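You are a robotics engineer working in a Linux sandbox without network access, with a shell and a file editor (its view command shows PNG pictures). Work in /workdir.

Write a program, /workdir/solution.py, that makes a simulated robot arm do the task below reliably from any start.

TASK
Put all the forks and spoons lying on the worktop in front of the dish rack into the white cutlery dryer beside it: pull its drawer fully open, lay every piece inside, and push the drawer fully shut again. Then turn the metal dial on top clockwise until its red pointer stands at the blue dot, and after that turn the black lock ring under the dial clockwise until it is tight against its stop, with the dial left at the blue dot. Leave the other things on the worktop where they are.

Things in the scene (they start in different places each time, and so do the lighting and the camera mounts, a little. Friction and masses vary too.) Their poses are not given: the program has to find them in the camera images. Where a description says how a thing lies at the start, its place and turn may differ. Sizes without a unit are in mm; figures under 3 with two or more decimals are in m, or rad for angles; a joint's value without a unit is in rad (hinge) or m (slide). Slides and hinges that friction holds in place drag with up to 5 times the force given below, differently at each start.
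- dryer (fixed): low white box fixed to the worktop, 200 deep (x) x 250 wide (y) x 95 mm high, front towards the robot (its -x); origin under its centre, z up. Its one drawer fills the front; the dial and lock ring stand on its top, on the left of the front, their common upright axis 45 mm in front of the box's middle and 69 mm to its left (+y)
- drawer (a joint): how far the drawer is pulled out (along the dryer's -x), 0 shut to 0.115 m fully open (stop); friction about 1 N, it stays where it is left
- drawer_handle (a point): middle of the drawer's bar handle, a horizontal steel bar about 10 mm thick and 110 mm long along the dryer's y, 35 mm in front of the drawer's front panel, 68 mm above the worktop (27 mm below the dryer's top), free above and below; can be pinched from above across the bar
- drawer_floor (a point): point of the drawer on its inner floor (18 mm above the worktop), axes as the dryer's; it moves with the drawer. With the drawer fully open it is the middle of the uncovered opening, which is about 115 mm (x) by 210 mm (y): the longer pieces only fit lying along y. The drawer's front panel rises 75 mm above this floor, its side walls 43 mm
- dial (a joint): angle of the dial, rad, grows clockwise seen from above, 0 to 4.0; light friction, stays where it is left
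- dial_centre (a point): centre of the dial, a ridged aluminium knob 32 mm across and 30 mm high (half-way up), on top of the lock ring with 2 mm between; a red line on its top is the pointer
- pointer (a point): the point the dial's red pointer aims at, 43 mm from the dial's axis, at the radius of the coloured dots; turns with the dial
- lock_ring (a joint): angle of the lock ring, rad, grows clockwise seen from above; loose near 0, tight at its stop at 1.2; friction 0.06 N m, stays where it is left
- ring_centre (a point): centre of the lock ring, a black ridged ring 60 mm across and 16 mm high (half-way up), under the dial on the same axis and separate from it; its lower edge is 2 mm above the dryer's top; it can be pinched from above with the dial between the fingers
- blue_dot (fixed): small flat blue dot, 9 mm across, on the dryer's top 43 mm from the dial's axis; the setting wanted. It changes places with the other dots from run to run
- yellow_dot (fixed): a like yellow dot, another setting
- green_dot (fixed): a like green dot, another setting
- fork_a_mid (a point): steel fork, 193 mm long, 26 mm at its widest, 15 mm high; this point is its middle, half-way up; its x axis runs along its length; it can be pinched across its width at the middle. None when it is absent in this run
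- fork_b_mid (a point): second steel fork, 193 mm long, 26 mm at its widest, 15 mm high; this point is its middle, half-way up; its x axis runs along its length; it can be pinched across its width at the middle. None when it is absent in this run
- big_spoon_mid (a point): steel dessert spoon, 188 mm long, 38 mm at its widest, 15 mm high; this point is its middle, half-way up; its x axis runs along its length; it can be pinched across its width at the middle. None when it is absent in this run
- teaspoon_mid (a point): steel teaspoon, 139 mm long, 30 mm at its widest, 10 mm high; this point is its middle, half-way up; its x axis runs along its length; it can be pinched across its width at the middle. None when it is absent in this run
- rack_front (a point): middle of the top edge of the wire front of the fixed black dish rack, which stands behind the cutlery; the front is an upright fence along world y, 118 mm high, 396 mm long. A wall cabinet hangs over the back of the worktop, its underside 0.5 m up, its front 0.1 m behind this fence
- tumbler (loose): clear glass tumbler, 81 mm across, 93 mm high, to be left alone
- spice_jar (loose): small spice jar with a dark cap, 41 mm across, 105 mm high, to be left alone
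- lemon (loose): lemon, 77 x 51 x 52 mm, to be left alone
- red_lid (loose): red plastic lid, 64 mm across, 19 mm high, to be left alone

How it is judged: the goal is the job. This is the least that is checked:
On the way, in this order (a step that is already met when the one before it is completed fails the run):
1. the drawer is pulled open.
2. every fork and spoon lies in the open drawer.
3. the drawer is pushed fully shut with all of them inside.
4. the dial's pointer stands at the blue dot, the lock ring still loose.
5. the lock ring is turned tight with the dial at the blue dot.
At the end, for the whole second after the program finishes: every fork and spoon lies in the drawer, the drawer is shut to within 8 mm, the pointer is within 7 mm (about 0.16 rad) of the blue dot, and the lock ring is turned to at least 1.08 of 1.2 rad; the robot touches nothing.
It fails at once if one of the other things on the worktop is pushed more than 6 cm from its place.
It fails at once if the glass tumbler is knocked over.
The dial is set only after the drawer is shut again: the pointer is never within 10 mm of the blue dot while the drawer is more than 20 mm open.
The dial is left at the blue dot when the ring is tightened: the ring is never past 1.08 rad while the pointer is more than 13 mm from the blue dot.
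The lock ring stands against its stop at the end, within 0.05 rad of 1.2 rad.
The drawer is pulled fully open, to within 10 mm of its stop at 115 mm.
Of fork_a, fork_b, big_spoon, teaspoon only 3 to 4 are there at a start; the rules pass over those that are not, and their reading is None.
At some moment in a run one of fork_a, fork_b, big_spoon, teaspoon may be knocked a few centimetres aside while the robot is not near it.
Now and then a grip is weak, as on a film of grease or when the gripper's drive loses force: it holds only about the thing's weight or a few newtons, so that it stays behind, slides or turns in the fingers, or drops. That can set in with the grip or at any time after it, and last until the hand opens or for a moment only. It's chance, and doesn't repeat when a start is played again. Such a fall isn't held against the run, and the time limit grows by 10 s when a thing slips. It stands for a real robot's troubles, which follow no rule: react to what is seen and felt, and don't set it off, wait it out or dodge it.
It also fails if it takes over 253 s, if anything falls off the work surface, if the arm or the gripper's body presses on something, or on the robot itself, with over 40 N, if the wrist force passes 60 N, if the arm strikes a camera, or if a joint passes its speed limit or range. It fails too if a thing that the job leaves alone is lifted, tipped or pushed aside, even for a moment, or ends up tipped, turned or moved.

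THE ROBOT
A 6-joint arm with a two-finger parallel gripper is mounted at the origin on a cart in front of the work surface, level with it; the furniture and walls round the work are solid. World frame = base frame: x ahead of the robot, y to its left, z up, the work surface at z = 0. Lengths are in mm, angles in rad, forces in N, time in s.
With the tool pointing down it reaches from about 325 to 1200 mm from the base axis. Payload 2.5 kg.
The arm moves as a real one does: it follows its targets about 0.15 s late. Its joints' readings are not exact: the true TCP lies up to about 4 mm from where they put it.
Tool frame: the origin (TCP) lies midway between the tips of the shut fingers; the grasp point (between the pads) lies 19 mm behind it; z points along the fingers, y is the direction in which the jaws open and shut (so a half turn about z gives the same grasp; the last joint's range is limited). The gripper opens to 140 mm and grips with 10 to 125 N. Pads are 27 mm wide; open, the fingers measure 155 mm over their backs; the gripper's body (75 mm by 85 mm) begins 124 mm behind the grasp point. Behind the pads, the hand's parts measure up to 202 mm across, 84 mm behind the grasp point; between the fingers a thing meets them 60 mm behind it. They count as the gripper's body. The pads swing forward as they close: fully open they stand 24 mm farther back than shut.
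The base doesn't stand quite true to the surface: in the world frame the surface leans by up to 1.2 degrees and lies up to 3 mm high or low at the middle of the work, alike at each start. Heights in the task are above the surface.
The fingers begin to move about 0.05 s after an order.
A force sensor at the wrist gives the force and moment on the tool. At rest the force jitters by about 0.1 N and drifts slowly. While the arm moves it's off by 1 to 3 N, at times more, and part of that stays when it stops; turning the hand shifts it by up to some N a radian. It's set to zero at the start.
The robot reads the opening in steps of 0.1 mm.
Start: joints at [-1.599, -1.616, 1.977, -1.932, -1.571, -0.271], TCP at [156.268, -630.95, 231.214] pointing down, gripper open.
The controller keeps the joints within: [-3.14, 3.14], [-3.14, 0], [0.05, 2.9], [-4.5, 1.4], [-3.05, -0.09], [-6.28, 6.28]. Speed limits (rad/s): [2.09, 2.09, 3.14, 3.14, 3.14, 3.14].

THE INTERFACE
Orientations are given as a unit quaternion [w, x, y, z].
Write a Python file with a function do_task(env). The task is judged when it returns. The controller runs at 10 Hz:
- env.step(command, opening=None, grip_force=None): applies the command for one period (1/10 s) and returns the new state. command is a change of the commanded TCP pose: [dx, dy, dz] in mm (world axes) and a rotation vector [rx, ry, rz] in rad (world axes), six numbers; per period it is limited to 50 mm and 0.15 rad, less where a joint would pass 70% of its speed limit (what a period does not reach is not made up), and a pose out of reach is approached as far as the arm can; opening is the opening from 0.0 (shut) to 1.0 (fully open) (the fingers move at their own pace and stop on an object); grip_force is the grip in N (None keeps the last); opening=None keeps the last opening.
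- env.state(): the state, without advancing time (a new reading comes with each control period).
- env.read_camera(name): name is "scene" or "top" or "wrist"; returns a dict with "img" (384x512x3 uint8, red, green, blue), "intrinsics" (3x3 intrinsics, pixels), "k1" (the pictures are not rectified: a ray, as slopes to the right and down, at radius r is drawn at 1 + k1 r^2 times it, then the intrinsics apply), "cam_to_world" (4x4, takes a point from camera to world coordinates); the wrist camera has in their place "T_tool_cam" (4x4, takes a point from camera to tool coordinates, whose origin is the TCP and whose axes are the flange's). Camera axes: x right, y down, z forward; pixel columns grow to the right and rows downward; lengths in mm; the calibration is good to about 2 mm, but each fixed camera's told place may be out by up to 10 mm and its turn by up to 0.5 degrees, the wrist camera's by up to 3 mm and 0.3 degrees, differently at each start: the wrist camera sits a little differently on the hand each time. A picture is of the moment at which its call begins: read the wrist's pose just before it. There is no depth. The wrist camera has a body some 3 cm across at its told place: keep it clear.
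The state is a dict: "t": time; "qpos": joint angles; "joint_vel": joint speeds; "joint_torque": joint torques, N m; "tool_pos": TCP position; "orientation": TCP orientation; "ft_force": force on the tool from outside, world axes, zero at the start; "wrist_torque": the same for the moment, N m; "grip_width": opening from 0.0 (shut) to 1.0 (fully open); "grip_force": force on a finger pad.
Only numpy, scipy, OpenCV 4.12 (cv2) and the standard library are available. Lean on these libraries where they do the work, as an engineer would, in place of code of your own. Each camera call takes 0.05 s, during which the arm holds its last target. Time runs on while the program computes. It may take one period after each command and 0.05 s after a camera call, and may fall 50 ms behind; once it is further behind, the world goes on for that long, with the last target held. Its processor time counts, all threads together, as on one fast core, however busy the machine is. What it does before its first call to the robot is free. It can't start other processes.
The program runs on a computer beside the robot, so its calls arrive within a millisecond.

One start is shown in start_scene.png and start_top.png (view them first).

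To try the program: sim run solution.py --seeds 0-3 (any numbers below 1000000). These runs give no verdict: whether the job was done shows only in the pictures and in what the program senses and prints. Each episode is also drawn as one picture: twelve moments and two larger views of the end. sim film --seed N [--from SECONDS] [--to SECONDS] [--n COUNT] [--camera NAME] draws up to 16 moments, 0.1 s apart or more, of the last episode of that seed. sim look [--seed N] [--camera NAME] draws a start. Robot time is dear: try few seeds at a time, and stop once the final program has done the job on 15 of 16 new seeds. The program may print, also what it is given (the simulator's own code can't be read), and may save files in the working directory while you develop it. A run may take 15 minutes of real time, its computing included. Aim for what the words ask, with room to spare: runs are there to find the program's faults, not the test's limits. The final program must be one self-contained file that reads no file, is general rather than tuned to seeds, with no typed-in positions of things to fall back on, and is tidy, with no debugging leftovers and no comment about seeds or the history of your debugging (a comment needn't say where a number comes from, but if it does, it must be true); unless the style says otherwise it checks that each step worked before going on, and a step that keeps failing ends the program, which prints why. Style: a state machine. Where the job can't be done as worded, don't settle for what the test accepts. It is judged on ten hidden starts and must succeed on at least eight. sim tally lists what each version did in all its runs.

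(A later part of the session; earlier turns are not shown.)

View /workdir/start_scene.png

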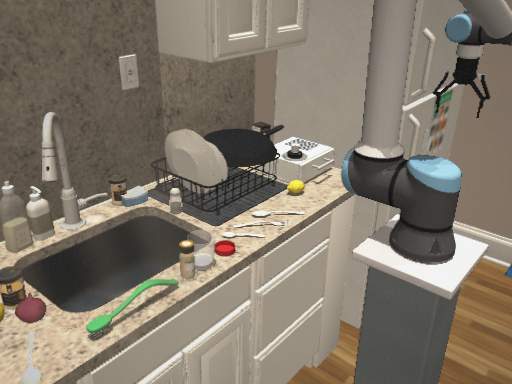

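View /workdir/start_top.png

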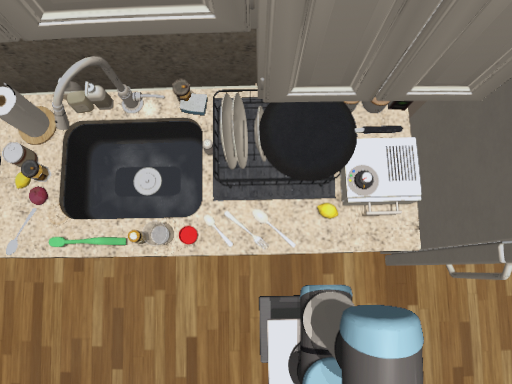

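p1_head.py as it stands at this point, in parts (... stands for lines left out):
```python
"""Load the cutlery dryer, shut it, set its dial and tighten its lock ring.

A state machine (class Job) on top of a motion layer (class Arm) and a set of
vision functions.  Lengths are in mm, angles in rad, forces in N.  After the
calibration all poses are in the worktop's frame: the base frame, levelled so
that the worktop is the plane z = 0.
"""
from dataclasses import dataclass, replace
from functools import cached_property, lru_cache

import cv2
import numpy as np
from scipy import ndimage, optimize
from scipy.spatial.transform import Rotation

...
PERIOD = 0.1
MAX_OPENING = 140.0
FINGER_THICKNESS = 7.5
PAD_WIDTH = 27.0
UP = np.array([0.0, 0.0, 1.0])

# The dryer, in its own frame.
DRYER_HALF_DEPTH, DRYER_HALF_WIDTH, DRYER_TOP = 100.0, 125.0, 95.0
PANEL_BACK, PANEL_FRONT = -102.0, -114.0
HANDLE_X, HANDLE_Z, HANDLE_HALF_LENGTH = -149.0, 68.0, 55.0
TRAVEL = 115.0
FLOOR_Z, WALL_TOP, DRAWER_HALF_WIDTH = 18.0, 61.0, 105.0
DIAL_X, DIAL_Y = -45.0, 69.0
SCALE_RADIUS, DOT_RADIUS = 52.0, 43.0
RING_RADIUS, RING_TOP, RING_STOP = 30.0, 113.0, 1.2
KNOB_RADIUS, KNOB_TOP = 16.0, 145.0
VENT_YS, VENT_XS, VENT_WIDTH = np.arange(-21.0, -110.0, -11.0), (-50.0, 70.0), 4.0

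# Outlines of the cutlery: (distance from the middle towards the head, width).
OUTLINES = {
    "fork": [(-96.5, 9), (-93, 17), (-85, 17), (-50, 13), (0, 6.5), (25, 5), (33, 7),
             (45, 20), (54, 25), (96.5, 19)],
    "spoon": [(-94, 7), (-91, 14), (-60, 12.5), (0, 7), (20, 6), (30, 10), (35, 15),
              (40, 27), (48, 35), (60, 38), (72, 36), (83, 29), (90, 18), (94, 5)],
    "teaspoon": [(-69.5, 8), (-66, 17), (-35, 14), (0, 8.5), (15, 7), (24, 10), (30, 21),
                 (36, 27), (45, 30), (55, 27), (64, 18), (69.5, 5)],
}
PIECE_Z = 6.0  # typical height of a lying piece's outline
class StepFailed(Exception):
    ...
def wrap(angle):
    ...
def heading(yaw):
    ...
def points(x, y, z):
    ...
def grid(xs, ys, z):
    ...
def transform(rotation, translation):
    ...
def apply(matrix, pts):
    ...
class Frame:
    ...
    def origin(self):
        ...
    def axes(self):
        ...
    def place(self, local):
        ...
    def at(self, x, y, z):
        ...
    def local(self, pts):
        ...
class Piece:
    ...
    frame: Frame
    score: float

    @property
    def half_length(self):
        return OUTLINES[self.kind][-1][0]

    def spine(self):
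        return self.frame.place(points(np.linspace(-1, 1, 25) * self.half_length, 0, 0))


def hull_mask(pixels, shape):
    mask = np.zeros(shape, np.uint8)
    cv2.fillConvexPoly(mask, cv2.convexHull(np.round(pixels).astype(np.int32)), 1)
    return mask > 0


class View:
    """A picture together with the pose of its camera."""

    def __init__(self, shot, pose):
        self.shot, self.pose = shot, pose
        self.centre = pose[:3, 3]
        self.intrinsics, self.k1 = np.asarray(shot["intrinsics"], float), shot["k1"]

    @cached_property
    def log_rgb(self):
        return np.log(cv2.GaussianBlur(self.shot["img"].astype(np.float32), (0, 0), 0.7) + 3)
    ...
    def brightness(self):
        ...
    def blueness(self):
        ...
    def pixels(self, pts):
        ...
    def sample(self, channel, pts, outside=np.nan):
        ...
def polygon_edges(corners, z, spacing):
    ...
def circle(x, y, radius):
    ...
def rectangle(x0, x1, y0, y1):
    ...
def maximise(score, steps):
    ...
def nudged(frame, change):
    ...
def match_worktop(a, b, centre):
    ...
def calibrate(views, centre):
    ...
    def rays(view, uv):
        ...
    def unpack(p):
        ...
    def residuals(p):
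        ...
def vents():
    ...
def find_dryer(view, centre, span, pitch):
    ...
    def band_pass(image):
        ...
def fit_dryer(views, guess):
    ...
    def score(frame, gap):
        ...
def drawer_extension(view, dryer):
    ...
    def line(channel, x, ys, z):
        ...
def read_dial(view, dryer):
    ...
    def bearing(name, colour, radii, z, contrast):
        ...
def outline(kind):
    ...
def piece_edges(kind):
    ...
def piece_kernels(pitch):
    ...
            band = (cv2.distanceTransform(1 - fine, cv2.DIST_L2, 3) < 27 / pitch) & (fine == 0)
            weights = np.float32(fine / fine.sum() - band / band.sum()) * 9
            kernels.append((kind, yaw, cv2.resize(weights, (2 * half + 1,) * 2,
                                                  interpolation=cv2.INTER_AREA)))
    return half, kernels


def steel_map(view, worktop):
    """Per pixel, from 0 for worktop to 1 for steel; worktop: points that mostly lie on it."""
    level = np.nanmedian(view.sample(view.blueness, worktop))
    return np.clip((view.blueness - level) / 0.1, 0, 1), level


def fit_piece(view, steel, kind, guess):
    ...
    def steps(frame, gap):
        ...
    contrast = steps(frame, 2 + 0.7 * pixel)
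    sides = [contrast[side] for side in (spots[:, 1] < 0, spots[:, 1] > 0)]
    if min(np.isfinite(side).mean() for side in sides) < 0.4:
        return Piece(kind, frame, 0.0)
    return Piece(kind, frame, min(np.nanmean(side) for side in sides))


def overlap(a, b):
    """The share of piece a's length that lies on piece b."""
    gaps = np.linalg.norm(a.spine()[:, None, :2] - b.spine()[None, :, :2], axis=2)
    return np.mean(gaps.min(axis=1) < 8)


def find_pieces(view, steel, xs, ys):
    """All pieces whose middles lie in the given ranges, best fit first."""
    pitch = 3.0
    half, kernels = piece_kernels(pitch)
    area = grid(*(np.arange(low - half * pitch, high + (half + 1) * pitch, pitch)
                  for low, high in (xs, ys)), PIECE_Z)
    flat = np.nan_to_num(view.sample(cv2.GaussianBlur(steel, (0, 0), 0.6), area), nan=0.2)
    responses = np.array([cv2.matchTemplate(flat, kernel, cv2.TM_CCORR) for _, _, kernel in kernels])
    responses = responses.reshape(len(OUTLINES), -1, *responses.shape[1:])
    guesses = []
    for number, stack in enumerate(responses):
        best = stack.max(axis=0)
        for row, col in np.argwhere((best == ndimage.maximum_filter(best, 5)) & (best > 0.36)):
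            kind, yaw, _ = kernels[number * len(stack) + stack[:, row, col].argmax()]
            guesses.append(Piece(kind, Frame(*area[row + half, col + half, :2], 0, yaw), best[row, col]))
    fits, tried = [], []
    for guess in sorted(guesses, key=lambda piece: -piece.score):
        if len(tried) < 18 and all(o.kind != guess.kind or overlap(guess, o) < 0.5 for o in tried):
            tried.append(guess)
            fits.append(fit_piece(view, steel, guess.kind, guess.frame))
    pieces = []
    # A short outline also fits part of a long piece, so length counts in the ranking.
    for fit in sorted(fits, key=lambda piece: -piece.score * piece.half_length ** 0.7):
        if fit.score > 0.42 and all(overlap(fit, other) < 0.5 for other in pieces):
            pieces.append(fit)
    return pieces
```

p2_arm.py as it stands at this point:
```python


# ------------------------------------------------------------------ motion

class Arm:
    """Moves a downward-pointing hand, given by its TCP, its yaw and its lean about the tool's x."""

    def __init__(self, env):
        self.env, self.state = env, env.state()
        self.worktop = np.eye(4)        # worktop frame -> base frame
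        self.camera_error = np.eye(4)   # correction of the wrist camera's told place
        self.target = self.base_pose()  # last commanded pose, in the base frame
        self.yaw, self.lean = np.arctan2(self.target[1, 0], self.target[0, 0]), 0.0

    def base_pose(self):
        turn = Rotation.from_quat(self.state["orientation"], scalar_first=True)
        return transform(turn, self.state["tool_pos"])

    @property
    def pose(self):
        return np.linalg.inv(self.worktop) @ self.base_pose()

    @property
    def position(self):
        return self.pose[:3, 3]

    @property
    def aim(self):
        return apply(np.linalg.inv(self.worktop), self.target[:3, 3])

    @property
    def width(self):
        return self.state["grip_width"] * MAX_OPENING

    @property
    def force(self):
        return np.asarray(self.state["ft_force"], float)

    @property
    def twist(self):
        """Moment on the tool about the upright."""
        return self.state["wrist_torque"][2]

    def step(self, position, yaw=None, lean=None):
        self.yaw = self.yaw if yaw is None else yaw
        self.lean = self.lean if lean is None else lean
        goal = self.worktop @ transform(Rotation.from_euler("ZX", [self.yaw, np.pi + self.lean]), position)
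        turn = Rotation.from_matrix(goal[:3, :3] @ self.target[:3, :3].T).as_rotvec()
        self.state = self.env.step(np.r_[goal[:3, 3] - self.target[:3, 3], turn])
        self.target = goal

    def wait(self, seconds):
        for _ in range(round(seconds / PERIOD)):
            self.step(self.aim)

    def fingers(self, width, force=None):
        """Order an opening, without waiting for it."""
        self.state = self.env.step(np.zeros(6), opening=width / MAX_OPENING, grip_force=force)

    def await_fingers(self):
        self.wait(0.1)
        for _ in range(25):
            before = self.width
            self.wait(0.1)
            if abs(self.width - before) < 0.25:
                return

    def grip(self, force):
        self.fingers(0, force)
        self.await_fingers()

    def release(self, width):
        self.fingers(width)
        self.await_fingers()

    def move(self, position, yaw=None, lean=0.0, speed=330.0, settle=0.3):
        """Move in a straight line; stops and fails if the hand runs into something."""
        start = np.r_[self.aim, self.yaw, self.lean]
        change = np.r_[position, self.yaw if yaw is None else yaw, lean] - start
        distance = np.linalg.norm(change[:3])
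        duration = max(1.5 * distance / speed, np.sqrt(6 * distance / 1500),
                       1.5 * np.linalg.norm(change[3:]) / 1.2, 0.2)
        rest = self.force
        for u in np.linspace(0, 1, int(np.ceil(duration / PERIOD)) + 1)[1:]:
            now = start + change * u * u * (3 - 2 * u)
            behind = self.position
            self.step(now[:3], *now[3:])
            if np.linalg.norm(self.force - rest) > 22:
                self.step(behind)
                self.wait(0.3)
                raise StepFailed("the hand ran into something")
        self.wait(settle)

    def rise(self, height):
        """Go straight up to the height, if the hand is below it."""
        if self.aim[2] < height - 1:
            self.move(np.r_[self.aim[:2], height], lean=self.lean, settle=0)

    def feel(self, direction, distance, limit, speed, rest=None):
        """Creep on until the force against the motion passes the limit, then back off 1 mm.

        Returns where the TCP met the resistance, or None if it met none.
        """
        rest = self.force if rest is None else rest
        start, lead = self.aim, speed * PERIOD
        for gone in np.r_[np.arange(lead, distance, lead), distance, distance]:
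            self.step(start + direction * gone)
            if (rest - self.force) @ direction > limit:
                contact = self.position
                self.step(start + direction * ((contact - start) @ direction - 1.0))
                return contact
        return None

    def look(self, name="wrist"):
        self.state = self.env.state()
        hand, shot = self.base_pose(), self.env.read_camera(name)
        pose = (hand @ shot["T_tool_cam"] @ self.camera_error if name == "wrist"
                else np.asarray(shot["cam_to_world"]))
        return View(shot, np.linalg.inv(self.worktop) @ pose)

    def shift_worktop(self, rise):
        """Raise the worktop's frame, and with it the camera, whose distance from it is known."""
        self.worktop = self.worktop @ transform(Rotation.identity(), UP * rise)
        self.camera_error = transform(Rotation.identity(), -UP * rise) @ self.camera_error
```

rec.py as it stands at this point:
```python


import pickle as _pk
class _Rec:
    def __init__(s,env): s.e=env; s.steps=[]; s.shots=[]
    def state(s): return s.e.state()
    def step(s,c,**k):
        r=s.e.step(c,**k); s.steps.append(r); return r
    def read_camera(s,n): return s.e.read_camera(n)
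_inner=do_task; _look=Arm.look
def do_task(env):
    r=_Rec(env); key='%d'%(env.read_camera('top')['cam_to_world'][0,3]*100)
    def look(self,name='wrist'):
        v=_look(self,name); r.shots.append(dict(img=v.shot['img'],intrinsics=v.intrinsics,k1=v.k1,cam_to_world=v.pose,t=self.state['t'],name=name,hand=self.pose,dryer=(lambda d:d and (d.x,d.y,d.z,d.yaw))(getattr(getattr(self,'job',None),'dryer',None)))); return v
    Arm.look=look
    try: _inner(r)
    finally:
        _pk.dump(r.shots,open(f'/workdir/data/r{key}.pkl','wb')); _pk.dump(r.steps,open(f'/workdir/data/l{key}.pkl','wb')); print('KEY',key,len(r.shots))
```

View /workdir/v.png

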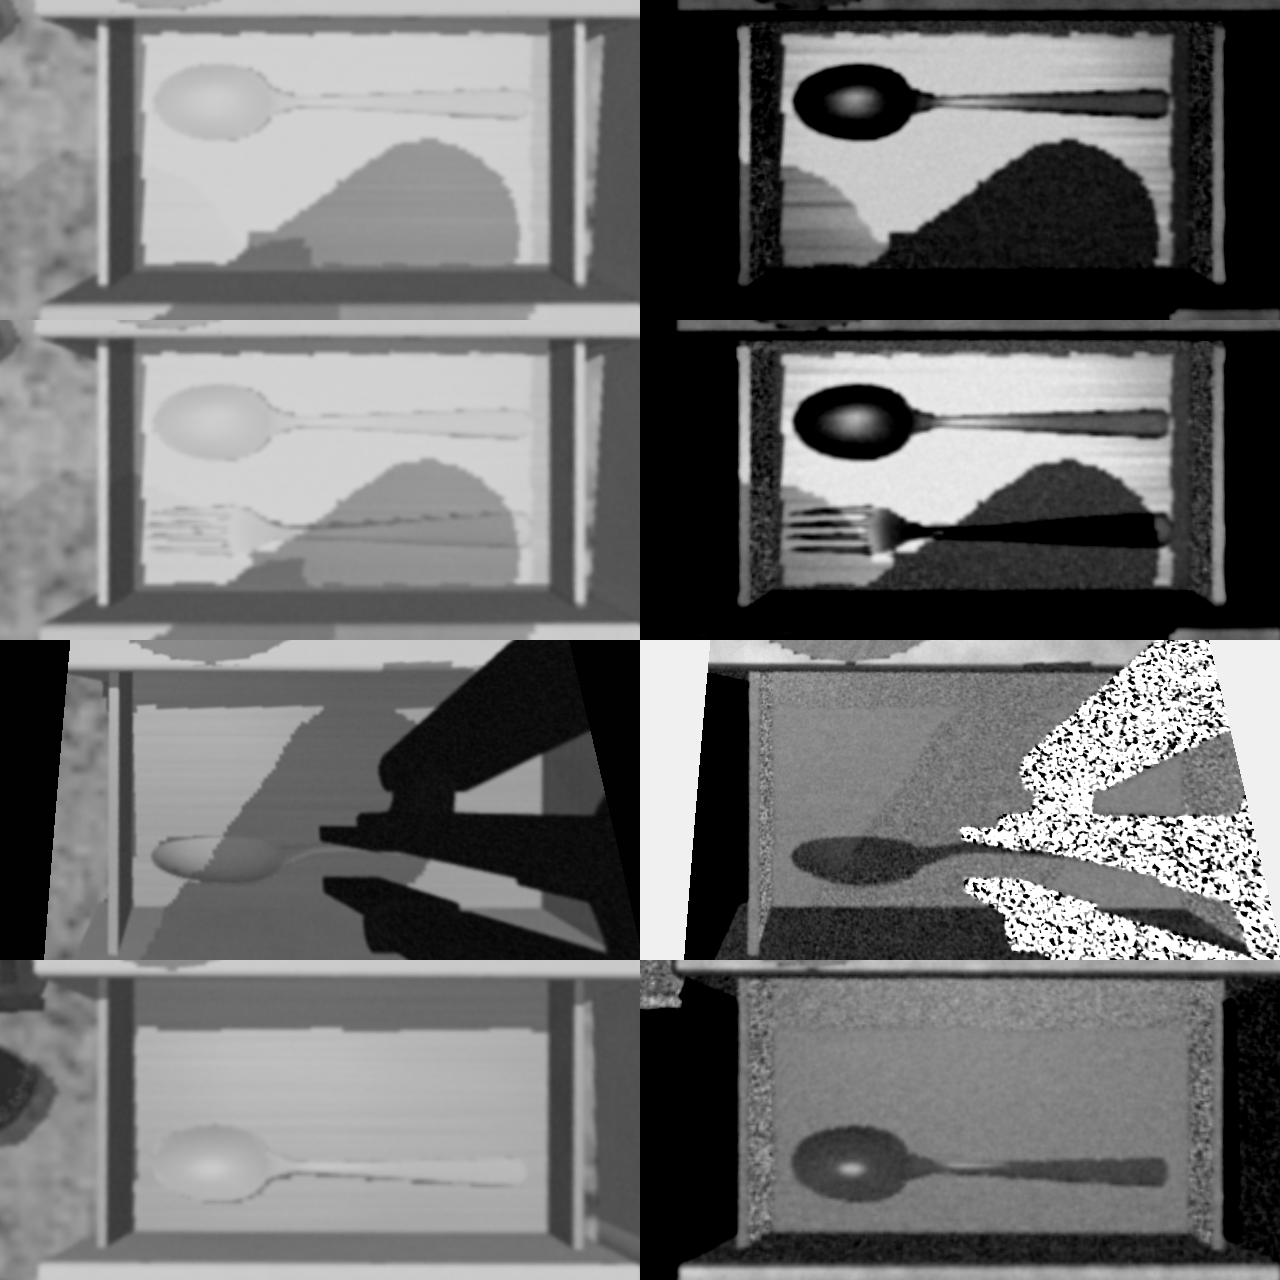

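```bash
cd /workdir; python3 - <<'E'
s=open('p1_head.py').read()
s=s.replace("from dataclasses import dataclass, replace\n","from collections import Counter\nfrom dataclasses import dataclass\nfrom enum import Enum, auto\n")
s=s.replace("FLOOR_Z, WALL_TOP, DRAWER_HALF_WIDTH = 18.0, 61.0, 105.0\n","FLOOR_Z, WALL_TOP, WALL_Y = 18.0, 61.0, 109.0\nOPENING_X = -158.0  # middle of the open drawer's uncovered part\n")
s=s.replace('''    def spine(self):
        return self.frame.place(points(np.linspace(-1, 1, 25) * self.half_length, 0, 0))
''','''    def spine(self):
        return self.frame.place(points(np.linspace(-1, 1, 25) * self.half_length, 0, 0))

    def rim(self):
        return self.frame.place(piece_edges(self.kind)[0])

    def half_width(self, along):
        """Half the width of the convex hull, which is what the fingers meet."""
        hull = cv2.convexHull(np.float32(outline(self.kind)))[:, 0]
        side = hull[hull[:, 1] > 0]
        return np.interp(along, *side[np.argsort(side[:, 0])].T)
''')
s=s.replace('''    """A picture together with the pose of its camera."""

    def __init__(self, shot, pose):
        self.shot, self.pose = shot, pose
''','''    """A picture together with the pose of its camera; the hand shows from hand_row down."""

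    def __init__(self, shot, pose):
        self.shot, self.pose, self.hand_row = shot, pose, len(shot["img"])
''')
a=s.index("def steel_map("); b=s.index("def overlap(")
s=s[:a]+'''def tint_map(view, worktop):
    """Blueness relative to the worktop, given points that mostly lie on it; NaN where hidden."""
    tint = view.blueness.copy()
    tint[view.hand_row:] = np.nan
    samples = view.sample(tint, worktop)
    if np.isfinite(samples).sum() < 20:
        raise StepFailed("the worktop is not in view")
    return tint - np.nanmedian(samples)


def steel_map(tint):
    """From 0 for worktop to 1 for steel and other grey things."""
    return np.clip(tint / 0.1, 0, 1)


def fit_piece(view, steel, kind, guess):
    """Fit an outline to the steel map; the score is its contrast on its weaker side."""
    spots, outward = piece_edges(kind)
    pixel = np.linalg.norm(view.centre - guess.origin) / view.intrinsics[0, 0]

    def contrast(frame, gap):
        inward = np.minimum(gap, np.abs(spots[:, 1:2]) + 1)
        pairs = frame.place(np.stack([spots - inward * outward, spots + gap * outward]))
        inside, outside = view.sample(steel, pairs)
        # Over the grey sink or mat, steel stands out by being lighter.
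        lighter = np.clip(np.subtract(*view.sample(view.brightness, pairs)) / 0.7, 0, 1)
        return inside - outside + inside * outside * lighter

    frame = guess
    for gap in (4.5, 1.3 * pixel):
        change, _ = maximise(lambda p: np.nansum(contrast(nudged(frame, p), gap)) / len(spots),
                             [gap, gap / 2, gap / 2])
        frame = nudged(frame, change)
    values = contrast(frame, 2 + 0.7 * pixel)
    sides = [values[side] for side in (spots[:, 1] < 0, spots[:, 1] > 0)]
    if min(np.isfinite(side).sum() for side in sides) < 8:
        return Piece(kind, frame, 0.0)
    return Piece(kind, frame, min(np.nanmean(side) for side in sides))


'''+s[b:]
s=s.replace("def find_pieces(view, steel, xs, ys):","def find_pieces(view, steel, xs, ys, least_score=0.42):")
s=s.replace("(best > 0.36)","(best > 0.75 * least_score)").replace("fit.score > 0.42","fit.score > least_score")
s=s.replace('''    pieces = []
    # A short''','''    fits = [fit for fit in fits if np.isfinite(view.sample(steel, fit.rim())).mean() > 0.45]
    pieces = []
    # A short''')
s+='''

def fit_is_better(a, b):
    pass
'''
s=s[:s.index("\n\ndef fit_is_better")]
open('p1_head.py','w').write(s)

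s=open('p2_arm.py').read()
a=s.index("    def look("); b=s.index("    def shift_worktop(")
s=s[:a]+'''    def follow(self, travel, turn, rest):
        """One period of working a held mechanism, giving way to forces across the travel."""
        load = self.force - rest
        if travel.any():
            load -= travel * (load @ travel) / (travel @ travel)
        if np.linalg.norm(load) > 30:
            raise StepFailed("the mechanism binds")
        self.step(self.aim + travel + np.clip(0.006 * load, -0.2, 0.2), self.yaw + turn)

    def look(self, name="wrist"):
        self.state = self.env.state()
        shot, level = self.env.read_camera(name), np.linalg.inv(self.worktop)
        if name != "wrist":
            return View(shot, level @ shot["cam_to_world"])
        view = View(shot, self.pose @ shot["T_tool_cam"] @ self.camera_error)
        view.hand_row = int(view.pixels(apply(self.pose, np.array([PAD_WIDTH / 2 + 3, 0, 0])))[1])
        return view

'''+s[b:]
open('p2_arm.py','w').write(s)
E
cat > p3_job.py <<'E'


# ----------------------------------------------------------- grasp planning

@dataclass(frozen=True)
class Grasp:
    """A pinch across a piece, placed in the piece's frame; margin is the fingers' least play."""
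    piece: Piece
    along: float
    across: float
    opening: float
    margin: float

    @property
    def off_centre(self):
        return abs(self.along) > 30

    @property
    def merit(self):
        return min(self.margin, 4) - 0.03 * abs(self.along) - 1.5 * self.off_centre


class Surroundings:
    """What stands in the fingers' way round a piece, as a map in the piece's frame."""
    ALONG, ACROSS = np.arange(-150.0, 151), np.arange(-60.0, 60.1, 0.5)

    def __init__(self, piece, view, tint, bodies, front_edge):
        self.piece, self.front_edge = piece, front_edge
        area = piece.frame.place(grid(self.ALONG, self.ACROSS, PIECE_Z))
        seen = view.sample(cv2.GaussianBlur(tint, (0, 0), 1.2), area)
        seen[area[..., 0] < front_edge + 4] = 0
        grey = ndimage.binary_opening(seen > 0.06, np.ones((4, 8)))
        grey &= ~ndimage.binary_dilation(self.covered(piece.rim()), np.ones((11, 15)))
        coloured = ndimage.binary_opening(seen < -0.3, np.ones((4, 8)))
        self.blocked = grey | ndimage.binary_dilation(coloured, np.ones((9, 17)))
        for body in bodies:
            self.blocked |= self.covered(body)

    def covered(self, pts):
        local = self.piece.frame.local(pts)
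        cells = np.c_[(local[:, 1] - self.ACROSS[0]) * 2, local[:, 0] - self.ALONG[0]]
        return hull_mask(cells, (len(self.ALONG), len(self.ACROSS)))

    def grasp_at(self, along):
        half = self.piece.half_width(along + np.linspace(-0.5, 0.5, 7) * PAD_WIDTH).max()
        blocked = self.blocked[np.abs(self.ALONG - along) <= PAD_WIDTH / 2 + 2].any(axis=0)
        margins = []
        for side in (1, -1):
            room = np.min(side * self.ACROSS[blocked & (side * self.ACROSS > 0)], initial=60)
            margins.append(min((room - half - FINGER_THICKNESS) / 2, 7))
        return Grasp(self.piece, along, (margins[0] - margins[1]) / 2,
                     2 * half + sum(margins), min(margins))

    def best_grasp(self):
        reach = 3 * (self.piece.half_length // 3)
        grasps = [self.grasp_at(along) for along in np.arange(-reach, reach + 1, 3)]
        return max((g for g in grasps if g.margin > 0.5), key=lambda g: g.merit, default=None)

    def end_to_push(self, distance):
        """The end (+1 head, -1 handle) from which the piece can be pushed along, or None."""
        length, lane = self.piece.half_length, np.abs(self.ACROSS) < 11
        options = []
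        for end in (1, -1):
            beyond = end * self.ALONG - length
            start = self.blocked[(beyond > 4) & (beyond < 8 + PAD_WIDTH)][:, lane]
            ahead = self.blocked[(beyond < -2 * length) & (beyond > -2 * length - distance)][:, lane]
            if not start.any() and self.piece.frame.at(-end * distance, 0, 0)[0] > self.front_edge + 35:
                options.append((ahead.mean(), end))
        return min(options)[1] if options else None


def find_free_place(piece, view, tint, bodies):
    """A frame near the piece's own in which it lies on the worktop with room all round."""
    pitch = 3.0
    xs, ys = (np.arange(-300, 301, pitch) + middle for middle in piece.frame.origin[:2])

    def cells(pts):
        return (pts[..., :2] - (xs[0], ys[0])) / pitch

    seen = view.sample(cv2.GaussianBlur(tint, (0, 0), 0.8), grid(xs, ys, 0))
    free = (seen > -0.15) & (seen < 0.06)
    free |= ndimage.binary_dilation(hull_mask(cells(piece.rim())[:, ::-1], free.shape), iterations=3) \
        & (seen > -0.15)
    free = ndimage.median_filter(free, 3)
    for body in bodies:
        free &= ~hull_mask(cells(body)[:, ::-1], free.shape)
    room = ndimage.distance_transform_edt(np.pad(free, 1))[1:-1, 1:-1] * pitch
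    along = np.linspace(-1, 1, 15) * piece.half_length
    needed = piece.half_width(along) + 8 * (np.abs(along) < 30)
    shifts = grid(np.arange(-90.0, 91, 6), np.arange(-180.0, 181, 6), 0).reshape(-1, 3)
    options = []
    for turn in np.arange(-0.9, 0.91, 0.15):
        spine = piece.frame.origin + np.outer(along, heading(piece.frame.yaw + turn))
        spare = ndimage.map_coordinates(room, np.moveaxis(cells(spine + shifts[:, None]), 2, 0), order=1)
        merit = (np.minimum((spare - needed).min(axis=1), 14)
                 - 0.04 * np.linalg.norm(shifts, axis=1) - 3 * abs(turn))
        place = Frame(*(piece.frame.origin + shifts[merit.argmax()]), piece.frame.yaw + turn)
        options.append((merit.max(), place))
    return max(options, key=lambda option: option[0])[1]


# ------------------------------------------------------- the state machine

class State(Enum):
    LOCATE = auto()
    CALIBRATE = auto()
    MEASURE_DRYER = auto()
    SURVEY = auto()
    OPEN_DRAWER = auto()
    PICK = auto()
    PUSH_APART = auto()
    SET_ASIDE = auto()
    LOAD = auto()
    INSPECT = auto()
    LIFT_OFF_WALL = auto()
    SHUT_DRAWER = auto()
    SET_DIAL = auto()
    TIGHTEN_RING = auto()
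    DONE = auto()


# The state from which a failed one is taken up again; those not named are simply repeated.
RESUME = {state: State.INSPECT for state in (
    State.SURVEY, State.PICK, State.PUSH_APART, State.SET_ASIDE, State.LOAD, State.LIFT_OFF_WALL)}
MAX_FAILURES, MAX_VISITS = 5, 20

SAFE_Z, CARRY_Z, PINCH_Z = 170.0, 85.0, 2.0
# Places in the drawer, in the order of filling: the offset from the opening's middle, the lean
# that keeps the hand clear of the rim, and the heights over the floor between which to feel.
SLOTS = [(26, -0.3, 13, 9), (-26, 0.3, 13, 10), (0, 0, 23, 15), (6, 0, 34, 17)]
# The pan on the rack overhangs the dryer's rear left. Strokes on the dial and the ring are short
# and centred on the yaw at which the hand's narrow side faces it.
TURNING_YAW, MAX_STROKE = 0.96, 0.8
DIAL_TOLERANCE = 0.05


class Job:
    """Each state is a method that checks its own work and returns the next state."""

    def __init__(self, env):
        self.arm = Arm(env)
        self.failures = Counter()
        self.dryer = self.top_dryer = None  # as best known; as the top camera sees it
        self.front_edge = None              # x of the worktop's front edge
        self.height_felt = False
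        self.opened = False
        self.extension = 0.0
        self.total, self.loaded = None, 0
        self.pieces, self.top, self.top_tint = [], None, None  # the last survey
        self.target = self.push_end = None
        self.held = None                    # the piece in the hand, its frame relative to the hand
        self.held_width = 0.0
        self.drawer_picture = None
        self.in_transit = self.laid = False

    def run(self):
        state, visits = State.LOCATE, Counter()
        while state is not State.DONE:
            visits[state] += 1
            if self.failures[state] >= MAX_FAILURES or visits[state] > MAX_VISITS:
                self.report(f"giving up: {state.name} keeps failing")
                return
            self.report(state.name)
            try:
                state = getattr(self, state.name.lower())()
            except StepFailed as failure:
                self.report(f"{state.name} failed: {failure}")
                self.failures[state] += 1
                self.withdraw()
                state = RESUME.get(state, state)
        self.report(f"done: {self.loaded} pieces in the shut drawer, dial set, ring tight")

    def report(self, text):
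        print(f"{self.arm.state['t']:6.1f} s  {text}")

    def withdraw(self):
        """Let go and back away upwards after a failure."""
        self.held = None
        if self.arm.aim[2] < SAFE_Z - 1:
            self.arm.release(min(self.arm.width + 12, MAX_OPENING))
            self.arm.rise(SAFE_Z)

    # ---- where things are

    def strip(self):
        """Points on the strip of worktop to the left of the drawer."""
        return self.dryer.origin + grid(np.arange(-235.0, -135, 5), np.arange(150.0, 620, 5), 0)

    def dryer_body(self, extension, margin=0.0):
        """Corners of the box that holds the dryer and its drawer, without the handle."""
        side = DRYER_HALF_WIDTH + margin
        plan = rectangle(PANEL_FRONT - extension - margin, DRYER_HALF_DEPTH, -side, side)
        return self.dryer.place(np.vstack([points(*plan.T, z) for z in (0, DRYER_TOP)]))

    def worktop_tint(self, view):
        """The view's tint map with the dryer and its handle blanked out."""
        tint = tint_map(view, self.strip())
        end = HANDLE_HALF_LENGTH + 8
        plan = rectangle(HANDLE_X - self.extension - 12, PANEL_FRONT, -end, end)
        for body in (self.dryer_body(self.extension, 2), self.dryer.place(points(*plan.T, HANDLE_Z))):
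            local = (body - view.centre) @ view.pose[:3, :3]
            in_front = local[:, 2] > 0.45 * np.linalg.norm(local, axis=1)
            if in_front.sum() > 2:
                tint[hull_mask(view.pixels(body[in_front]), tint.shape)] = np.nan
        return tint

    def side_clearance(self, pts):
        """How far the points stay to the left of the drawer's path."""
        return self.dryer.local(pts)[..., 1].min() - DRYER_HALF_WIDTH

    def view_drawer(self):
        self.arm.rise(110)
        self.arm.move(self.dryer.at(OPENING_X - 65, 20, SAFE_Z), self.dryer.yaw, settle=0.4)
        view = self.arm.look()
        self.extension = drawer_extension(view, self.dryer)
        return view

    def view_dial(self, yaw):
        """A view from straight above the dial."""
        self.arm.rise(SAFE_Z)
        camera = self.arm.look().shot["T_tool_cam"][:3, 3]
        offset = Frame(0, 0, 0, yaw).at(camera[0], -camera[1], 0)
        self.arm.move(self.dryer.at(DIAL_X, DIAL_Y, SAFE_Z + 5) - offset, yaw, settle=0.4)
        return self.arm.look()

    def locate(self):
        top = self.arm.look("top")
        axis = top.pose[:3, 2]
        self.dryer = find_dryer(top, top.centre - axis * top.centre[2] / axis[2], 550, 3.0)
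        # Draw the hand in before swinging round, to pass the fridge beside the worktop.
        for bearing, yaw in ((-1.2, -0.8), (-0.63, 0.0)):
            self.arm.move(390 * heading(bearing) + 270 * UP, yaw, settle=0)
        return State.CALIBRATE

    def calibrate(self):
        centre, views = self.strip().mean(axis=(0, 1)) * (1, 1, 0), []
        for offset, yaw in (((-60, -130, 170), 0), ((-40, 0, 130), 0),
                            ((-10, 0, 210), np.pi / 2), ((20, 0, 150), np.pi)):
            self.arm.move(centre + offset, yaw, settle=0.4)
            views.append(self.arm.look())
        self.arm.camera_error, self.arm.worktop = calibrate(views, centre)
        self.arm.move(centre + (-30, -200, 220), np.pi / 4, settle=0)
        return State.MEASURE_DRYER

    def measure_dryer(self):
        above = self.view_dial(self.dryer.yaw)
        self.arm.move(self.dryer.at(-180, 30, 210), settle=0.4)
        front = self.arm.look()
        self.dryer = fit_dryer([above, front], find_dryer(above, self.dryer.origin, 35, 2.0))
        self.extension = drawer_extension(front, self.dryer)
        return State.SURVEY

    def survey(self):
        """List the pieces on the worktop from the top camera, and decide what comes next."""
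        top = self.arm.look("top")
        self.top = View(top.shot, transform(Rotation.identity(), self.top_error) @ top.pose)
        self.top_tint = self.worktop_tint(self.top)
        x, y = self.dryer.x, self.dryer.y
        xs = np.arange(x - 400, x - 200)
        floor = np.nanmedian(self.top.sample(self.top_tint, grid(xs, np.arange(y + 150, y + 620, 5), 0)),
                             axis=1) < -0.3
        self.front_edge = xs[floor].max(initial=xs[0])
        search = (self.top, steel_map(self.top_tint), (self.front_edge, x - 80), (y - 120, y + 680))
        self.pieces = find_pieces(*search)
        if self.total is None:
            self.total = int(np.clip(len(self.pieces), 3, 4))
        if not self.pieces and self.loaded < self.total:
            self.pieces = find_pieces(*search, least_score=0.25)[:1]
            if not self.pieces:
                raise StepFailed(f"{self.total - self.loaded} of the pieces cannot be found")
        self.report(f"{self.loaded} loaded; on the worktop: {[p.kind for p in self.pieces]}")
        if not self.opened:
            in_way = [p for p in self.pieces
                      if self.side_clearance(p.rim()) < 8 or self.side_clearance(p.frame.origin) < 45]
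            if not in_way:
                return State.OPEN_DRAWER
            self.target = in_way[0]
            return State.PICK
        if not self.pieces:
            return State.SHUT_DRAWER

        def ease(piece):
            gaps = [np.linalg.norm(other.spine() - piece.frame.origin, axis=1).min()
                    for other in self.pieces if other is not piece]
            return min(gaps + [55]) - 0.01 * piece.frame.y

        self.target = max(self.pieces, key=ease)
        return State.PICK

    # ---- the drawer

    def slide_drawer(self, goal):
        """Pinch the handle and slide the drawer to the stop at the goal; tells whether it was felt."""
        arm, handle = self.arm, np.array([HANDLE_X - self.extension, 0, HANDLE_Z - 12])
        arm.fingers(34)
        arm.move(self.dryer.place(handle + 75 * UP), self.dryer.yaw + np.pi / 2, settle=0.1)
        arm.move(self.dryer.place(handle), speed=130)
        rest = arm.force
        arm.grip(20)
        if not 5 < arm.width < 14:
            raise StepFailed("the handle is not between the fingers")
        direction = np.sign(self.extension - goal if abs(self.extension - goal) > 5
                            else TRAVEL / 2 - goal) * self.dryer.axes[0]
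        left, speed, stopped = abs(goal - self.extension), 0.0, False
        while left > -7 and not stopped:
            # A piece caught in the gap would stop the drawer over the last part of its way in.
            caution = 15 if goal == 0 and left < 40 else 70
            speed = min(speed + 20, caution, max(4.0, 2.5 * (left - 3)))
            arm.follow(direction * speed * PERIOD, 0, rest)
            left -= speed * PERIOD
            stopped = (rest - arm.force) @ direction > 11
        arm.step(arm.aim - direction * (1 + speed * 0.15))
        arm.release(34)
        return stopped

    def open_drawer(self):
        if self.failures[State.OPEN_DRAWER]:
            self.view_drawer()
        stopped = self.slide_drawer(TRAVEL)
        self.view_drawer()
        if not stopped or self.extension < TRAVEL - 4:
            raise StepFailed(f"the drawer is open only {self.extension:.0f} mm")
        self.opened = True
        return State.INSPECT

    def shut_drawer(self):
        stopped = self.slide_drawer(0.0)
        self.view_drawer()
        if stopped and self.extension < 3:
            return State.SET_DIAL
        if not stopped:
            raise StepFailed(f"the drawer is still open {self.extension:.0f} mm")
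        self.report(f"the drawer jams {self.extension:.0f} mm out")
        self.failures[State.SHUT_DRAWER] += 1
        return State.OPEN_DRAWER

    def inspect(self):
        """Check the drawer: fully open, nothing across its wall, and whether a piece has arrived."""
        view = self.view_drawer()
        if not self.opened:
            return State.SURVEY
        if self.extension < TRAVEL - 6:
            return State.OPEN_DRAWER
        if self.across_wall(view) is not None:
            return State.LIFT_OFF_WALL
        floor = self.dryer.place(grid(OPENING_X + np.arange(-50.0, 51), np.arange(-100.0, 101), FLOOR_Z + 6))
        picture = ndimage.gaussian_filter(view.sample(view.blueness, floor, outside=0), 1.5)
        if self.in_transit:
            changed = ndimage.binary_opening(np.abs(picture - self.drawer_picture) > 0.025, iterations=2)
            self.report(f"changed {changed.sum()}")
            self.loaded += bool(self.laid or changed.sum() > 500)
        self.drawer_picture, self.in_transit, self.laid = picture, False, False
        return State.SURVEY

    def across_wall(self, view):
        """Where steel sticks out over the drawer's left wall: its x and its outermost y, or None."""
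        xs, ys = OPENING_X + np.arange(-50.0, 46), np.arange(WALL_Y + 3, WALL_Y + 130)
        seen = view.sample(tint_map(view, self.strip()), self.dryer.place(grid(xs, ys, WALL_TOP + 2)))
        labels, _ = ndimage.label(ndimage.gaussian_filter(np.nan_to_num(seen), 1) > 0.05)
        for label in np.unique(labels[:, 3]):
            rows, cols = np.nonzero(labels == label)
            if label and 4 <= np.sum(cols == 3) <= 50 and cols.min() == 0:
                return xs[rows[cols < 20]].mean(), ys[cols.max()]
        return None

    def lift_off_wall(self):
        """Pinch a piece that has fallen across the wall, to put it back on the worktop."""
        arm, crossing = self.arm, self.across_wall(self.arm.look())
        if crossing is None:
            return State.INSPECT
        x, tip = np.clip(crossing[0], OPENING_X - 14, OPENING_X + 14), crossing[1]
        y = WALL_Y + 20 if tip > WALL_Y + 25 else WALL_Y - 24
        arm.fingers(44)
        arm.move(self.dryer.at(x, y, 110), self.dryer.yaw + np.pi / 2, settle=0.1)
        arm.move(self.dryer.at(x, y, WALL_TOP + 15), speed=60)
        arm.feel(-UP, 32, 3, 6)
        arm.grip(30)
        if arm.width < 4:
            raise StepFailed("the piece across the wall was missed")
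        self.held = Piece(self.target.kind, Frame(tip - y - self.target.half_length, 0, 0, 0), 1.0)
        self.held_width, self.laid = arm.width, False
        arm.rise(SAFE_Z - 20)
        return State.SET_ASIDE

    # ---- the cutlery

    def hand_frame(self):
        return Frame(*self.arm.position, self.arm.yaw)

    def examine(self):
        """Look down on the target from close by; returns the surroundings of the pieces there."""
        frame = self.target.frame
        for _ in range(3):
            yaw = frame.yaw % np.pi
            if np.linalg.norm(frame.origin - 72 * heading(yaw)) < 345:
                yaw += np.pi
            self.arm.move(frame.origin - 72 * heading(yaw) + SAFE_Z * UP, yaw, settle=0.4)
            view = self.arm.look()
            tint = self.worktop_tint(view)
            found = find_pieces(view, steel_map(tint), frame.x + np.array([-90, 90]),
                                frame.y + np.array([-130, 130]), least_score=0.35)
            if not found:
                break
            nearest = min(found, key=lambda p: np.linalg.norm(p.frame.origin - frame.origin))
            if (np.linalg.norm(nearest.frame.origin - frame.origin) > 25
                    or abs(np.sin(nearest.frame.yaw - yaw)) > 0.3):
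                frame = nearest.frame
                continue
            alongside = [p for p in found if p is nearest or (
                self.opened and np.linalg.norm(p.frame.origin - nearest.frame.origin) < 45
                and abs(np.sin(p.frame.yaw - yaw)) < 0.3)]
            fixed = [self.dryer_body(self.extension, 20)]
            return [Surroundings(piece, view, tint, fixed + [p.rim() for p in found if p is not piece],
                                 self.front_edge) for piece in alongside]
        raise StepFailed("the piece is not where the top camera saw it")

    def hand_yaw_for(self, frame):
        """The yaw nearest the present one that lines the hand up with the frame."""
        return self.arm.yaw + wrap(2 * (frame.yaw - self.arm.yaw)) / 2

    def lower_to_worktop(self, spot, yaw, tight):
        """Bring the fingertips down to pinching height; the first time, feel for the worktop."""
        arm = self.arm
        start = 14.0 if tight else 3.5 if self.height_felt else 5.0
        end = PINCH_Z if self.height_felt else -5.0
        arm.move(spot + 60 * UP, yaw, settle=0.2)
        arm.move(spot + start * UP, speed=110)
        contact = arm.feel(-UP, start - end, 3, 2.0 if tight else 1.5)
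        if contact is not None and contact[2] > 4.0:
            raise StepFailed("a finger has come down on something")
        if contact is not None and not self.height_felt:
            arm.shift_worktop(contact[2])
            self.height_felt = True
            arm.move(spot + PINCH_Z * UP, settle=0.1)

    def pick(self):
        arm, nearby = self.arm, self.examine()
        grasps = [grasp for grasp in (place.best_grasp() for place in nearby) if grasp]
        if not grasps:
            for place in nearby:
                self.target, self.push_end = place.piece, place.end_to_push(35)
                if self.push_end:
                    return State.PUSH_APART
            raise StepFailed("there is no room for the fingers")
        grasp = max(grasps, key=lambda g: g.merit)
        self.report(f"{grasp}")
        self.target = piece = grasp.piece
        arm.fingers(grasp.opening)
        self.lower_to_worktop(piece.frame.at(grasp.along, grasp.across, 0),
                              self.hand_yaw_for(piece.frame), tight=grasp.margin < 3)
        arm.grip(20)
        if not 4 < arm.width < grasp.opening - 1:
            raise StepFailed(f"the fingers shut to {arm.width:.0f} mm, not on the piece")
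        hand = self.hand_frame()
        self.held = Piece(piece.kind, Frame(hand.local(piece.frame.origin)[0], 0, -hand.z,
                                            piece.frame.yaw - hand.yaw), piece.score)
        self.held_width = arm.width
        tucked = -self.side_clearance(piece.rim()) if self.opened else 0
        if tucked > 0:
            arm.move(arm.aim + self.dryer.axes[1] * (tucked + 5) + UP, speed=60, settle=0)
        return State.LOAD if self.opened and not grasp.off_centre else State.SET_ASIDE

    def push_apart(self):
        """Push a piece along its length, so that its end stands clear of its neighbour."""
        frame, end = self.target.frame, self.push_end
        self.arm.fingers(0)
        self.lower_to_worktop(frame.at(end * (self.target.half_length + PAD_WIDTH / 2 + 6), 0, 0),
                              self.hand_yaw_for(frame), tight=False)
        self.arm.feel(-end * frame.axes[0], 6 + 35, 5, 15)
        self.arm.move(self.arm.aim + 4 * end * frame.axes[0], settle=0)
        return State.INSPECT

    def check_grip(self):
        if self.arm.width < 3:
            raise StepFailed("the piece has slipped out of the fingers")

    def held_squarely(self):
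        """Whether the wrist camera sees the piece as it was gripped; notes a slight slide."""
        self.check_grip()
        view, hand, held = self.arm.look(), self.hand_frame(), self.held
        expected = Frame(*hand.place(held.frame.origin), hand.yaw + held.frame.yaw)
        fit = fit_piece(view, steel_map(tint_map(view, self.strip())), held.kind, expected)
        slide = hand.local(fit.frame.origin)[0] - held.frame.x
        self.report(f"held {fit.score:.2f} {slide:.1f} {wrap(fit.frame.yaw - expected.yaw):.3f} {self.arm.width - self.held_width:.1f}")
        return (fit.score > 0.4 and abs(slide) < 4.5 and abs(wrap(fit.frame.yaw - expected.yaw)) < 0.12
                and abs(self.arm.width - self.held_width) < 4)

    def set_aside(self):
        """Lay the held piece down on a free part of the worktop."""
        arm, target = self.arm, self.target
        bodies = [p.rim() for p in self.pieces
                  if p is not min(self.pieces, key=lambda q: np.linalg.norm(q.frame.origin - target.frame.origin))]
        place = find_free_place(target, self.top, self.top_tint, bodies + [self.dryer_body(TRAVEL, 15)])
        yaw = self.hand_yaw_for(place)
        spot = place.origin - self.held.frame.x * heading(yaw)
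        height = max(arm.aim[2], 70)
        arm.rise(height)
        self.check_grip()
        arm.move(spot + height * UP, yaw, speed=200, settle=0.1)
        self.check_grip()
        arm.move(spot + 12 * UP, speed=70)
        arm.feel(-UP, 7.5, 3, 5)
        arm.release(arm.width + 10)
        self.held, self.in_transit = None, False
        return State.INSPECT

    def load(self):
        arm, dryer = self.arm, self.dryer
        offset, lean, high, low = SLOTS[min(self.loaded, len(SLOTS) - 1)]
        y, yaw = -self.held.frame.x, dryer.yaw + np.pi / 2
        entry = dryer.at(OPENING_X - 8, y + DRYER_HALF_WIDTH + 110, CARRY_Z)
        for station, turn in ((np.r_[arm.aim[:2], CARRY_Z], arm.yaw), (entry, yaw)):
            arm.move(station, turn, speed=260)
            if not self.held_squarely():
                self.report("the piece has shifted in the fingers")
                arm.rise(SAFE_Z - 20)
                return State.SET_ASIDE
        self.in_transit = True
        arm.move(dryer.at(OPENING_X - 8, y, CARRY_Z), settle=0.1)
        self.check_grip()
        arm.move(dryer.at(OPENING_X + offset * 0.4, y, 72), lean=lean, settle=0)
        arm.move(dryer.at(OPENING_X + offset, y, FLOOR_Z + high), lean=lean, speed=90)
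        arm.feel(-UP, high - low, 3, 4)
        self.laid = arm.width > 3
        arm.release(self.held_width + 11)
        arm.move(dryer.at(OPENING_X, y, 110), lean=lean, settle=0)
        self.held = None
        return State.INSPECT

    # ---- the dial and the lock ring

    def read_dial(self):
        """The turn that the dial still lacks, and the ring's angle."""
        view = self.view_dial(TURNING_YAW)
        pointer, dot, ring = read_dial(view, fit_dryer([view], self.dryer))
        self.report(f"pointer {pointer:.2f}, blue dot {dot:.2f}, ring {ring:.2f} rad")
        return dot - pointer, ring

    def turn(self, radius, height, force, angle, search=0.0):
        """Pinch what stands on the dial's axis and turn it clockwise by the angle.

        With a search angle it then creeps on that far; tells whether it met a stop.
        """
        arm = self.arm
        arm.fingers(2 * radius + 20)
        arm.move(self.dryer.at(DIAL_X, DIAL_Y, SAFE_Z - 10), TURNING_YAW + (angle + search / 2) / 2, settle=0.1)
        arm.move(self.dryer.at(DIAL_X, DIAL_Y, height), speed=110)
        rest, untwisted = arm.force, arm.twist
        arm.grip(force)
        if abs(arm.width - 2 * radius) > 6:
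            raise StepFailed(f"the fingers shut to {arm.width:.0f} mm")
        turns = [angle / (count := int(abs(angle) / 0.05) + 1)] * count + [0.008] * int(search / 0.008) + [0] * 3
        stopped = False
        for turn in turns:
            arm.follow(np.zeros(3), -turn, rest)
            if arm.twist - untwisted > 0.7:
                stopped = True
                break
        arm.release(2 * radius + 20)
        return stopped

    def set_dial(self):
        for _ in range(6):
            lacking, _ = self.read_dial()
            if abs(lacking) < DIAL_TOLERANCE:
                return State.TIGHTEN_RING
            self.turn(KNOB_RADIUS, RING_TOP + 9, 15, lacking / np.ceil(abs(lacking) / MAX_STROKE))
        raise StepFailed("the pointer does not come to the blue dot")

    def tighten_ring(self):
        stopped = False
        for _ in range(6):
            lacking, ring = self.read_dial()
            if abs(lacking) > 2 * DIAL_TOLERANCE:
                return State.SET_DIAL
            left = RING_STOP - ring
            if stopped and left < 0.04:
                return State.DONE
            stroke = (left / 2, 0) if left > MAX_STROKE else (max(left - 0.06, 0), 0.16)
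            stopped = self.turn(RING_RADIUS, RING_TOP - 13, 35, *stroke)
        raise StepFailed("the ring does not come to its stop")


def do_task(env):
    cv2.setNumThreads(1)
    piece_kernels(3.0)
    Job(env).run()
E
python3 - <<'E'
s=open('/workdir/p3_job.py').read()
s=s.replace("        self.dryer = self.top_dryer = None  # as best known; as the top camera sees it\n","        self.dryer = None\n        self.top_error = np.zeros(3)        # correction of the top camera's told place\n")
s=s.replace('''        self.dryer = fit_dryer([above, front], find_dryer(above, self.dryer.origin, 35, 2.0))
        self.extension = drawer_extension(front, self.dryer)
''','''        dryer = fit_dryer([above, front], find_dryer(above, self.dryer.origin, 35, 2.0))
        self.extension = drawer_extension(front, dryer)
        self.dryer, self.top_error = dryer, (dryer.origin - self.dryer.origin) * (1, 1, 0)
''')
open('/workdir/p3_job.py','w').write(s)
s=open('/workdir/rec.py').read()
s=s.replace("_inner=do_task;","_ji=Job.__init__\ndef _j(self,env): _ji(self,env); self.arm.job=self\nJob.__init__=_j\n_inner=do_task;")
open('/workdir/rec.py','w').write(s)
E
cat > go.sh <<'E'
cd /workdir; cat p1_head.py p2_arm.py p3_job.py > solution.py; cat solution.py $2 rec.py > dev.py; sim run dev.py --seeds $1 | sed -E 's/np.float(64|32)//g; s/([0-9]\.[0-9]{3})[0-9]+/\1/g'
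E
bash go.sh 8
```

```text
seed 8: ran (169.37 s, 7.27 s of it while the program computed)
  peaks (forces smoothed over 0.04 s; joint_speed as a share of its limit): {'wrist_N': 19.62, 'joint_speed': 0.48}
  printed:
       0.1 s  LOCATE
       2.6 s  CALIBRATE
      14.4 s  MEASURE_DRYER
      16.9 s  SURVEY
      16.9 s  0 loaded; on the worktop: ['spoon', 'fork', 'fork', 'teaspoon']
      16.9 s  OPEN_DRAWER
      28.6 s  INSPECT
      29.2 s  SURVEY
      29.3 s  0 loaded; on the worktop: ['spoon', 'fork', 'fork', 'teaspoon']
      29.3 s  PICK
      31.2 s  Grasp(piece=Piece(kind='fork', frame=Frame(x=(462.337), y=(44.057), z=(0.0), yaw=(0.961)), score=(0.896)), along=(0.0), across=0.0, opening=(36.795), margin=7)
      38.4 s  LOAD
      39.3 s  held 0.75 -1.6 -0.013 0.0
      40.5 s  held 0.72 -1.6 -0.011 0.0
      45.3 s  INSPECT
      47.7 s  changed 3341
      47.7 s  SURVEY
      47.7 s  1 loaded; on the worktop: ['spoon', 'fork', 'teaspoon']
      47.7 s  PICK
      49.9 s  Grasp(piece=Piece(kind='spoon', frame=Frame(x=(456.282), y=(134.579), z=(0.0), yaw=(0.829)), score=(0.947)), along=np.int64(0), across=0.0, opening=(44.609), margin=7)
      54.5 s  LOAD
      55.4 s  held 0.96 -0.3 -0.005 0.0
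      56.8 s  held 0.93 -0.3 -0.005 0.0
      61.4 s  INSPECT
      63.8 s  changed 3691
      63.8 s  SURVEY
      63.8 s  2 loaded; on the worktop: ['fork', 'teaspoon']
      63.8 s  PICK
      66.9 s  PUSH_APART
      74.0 s  INSPECT
      77.5 s  SURVEY
      77.5 s  2 loaded; on the worktop: ['fork', 'teaspoon']
      77.5 s  PICK
      80.6 s  Grasp(piece=Piece(kind='teaspoon', frame=Frame(x=(460.468), y=(297.066), z=(0.0), yaw=(0.554)), score=(0.860)), along=(-60.0), across=0.0, opening=(33.283), margin=7)
      84.4 s  SET_ASIDE
      88.9 s  INSPECT
      92.2 s  SURVEY
      92.3 s  2 loaded; on the worktop: ['fork', 'teaspoon']
      92.3 s  PICK
      95.2 s  Grasp(piece=Piece(kind='teaspoon', frame=Frame(x=(472.441), y=(278.978), z=(0.0), yaw=(0.554)), score=(0.841)), along=(-6.0), across=(0.701), opening=(38.206), margin=(5.597))
      99.7 s  LOAD
     100.6 s  held 0.94 0.8 -0.003 0.0
     102.6 s  held 0.96 0.2 -0.006 0.0
     108.1 s  INSPECT
     110.5 s  changed 5891
     110.5 s  SURVEY
     110.5 s  3 loaded; on the worktop: ['fork']
     110.5 s  PICK
     113.7 s  Grasp(piece=Piece(kind='fork', frame=Frame(x=(493.995), y=(346.887), z=(0.0), yaw=(0.555)), score=(0.805)), along=(0.0), across=0.0, opening=(36.795), margin=7)
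     117.8 s  LOAD
     118.7 s  held 0.78 0.2 -0.014 0.0
     121.2 s  held 0.78 -0.4 -0.011 0.0
     128.7 s  INSPECT
     131.1 s  changed 7253
     131.1 s  SURVEY
     131.2 s  4 loaded; on the worktop: []
     131.2 s  SHUT_DRAWER
     143.1 s  SET_DIAL
     144.8 s  pointer 1.07, blue dot 1.99, ring 0.01 rad
     150.0 s  pointer 1.55, blue dot 1.99, ring 0.01 rad
     155.1 s  pointer 1.99, blue dot 1.99, ring 0.01 rad
     155.1 s  TIGHTEN_RING
     155.8 s  pointer 1.99, blue dot 1.99, ring 0.01 rad
     161.6 s  pointer 1.99, blue dot 1.99, ring 0.60 rad
     168.0 s  pointer 1.99, blue dot 1.99, ring 1.21 rad
     168.0 s  done: 4 pieces in the shut drawer, dial set, ring tight
    KEY 31560 51
seed 8 drawn, picture: /workdir/pics/film_15_8.png
1 run
```

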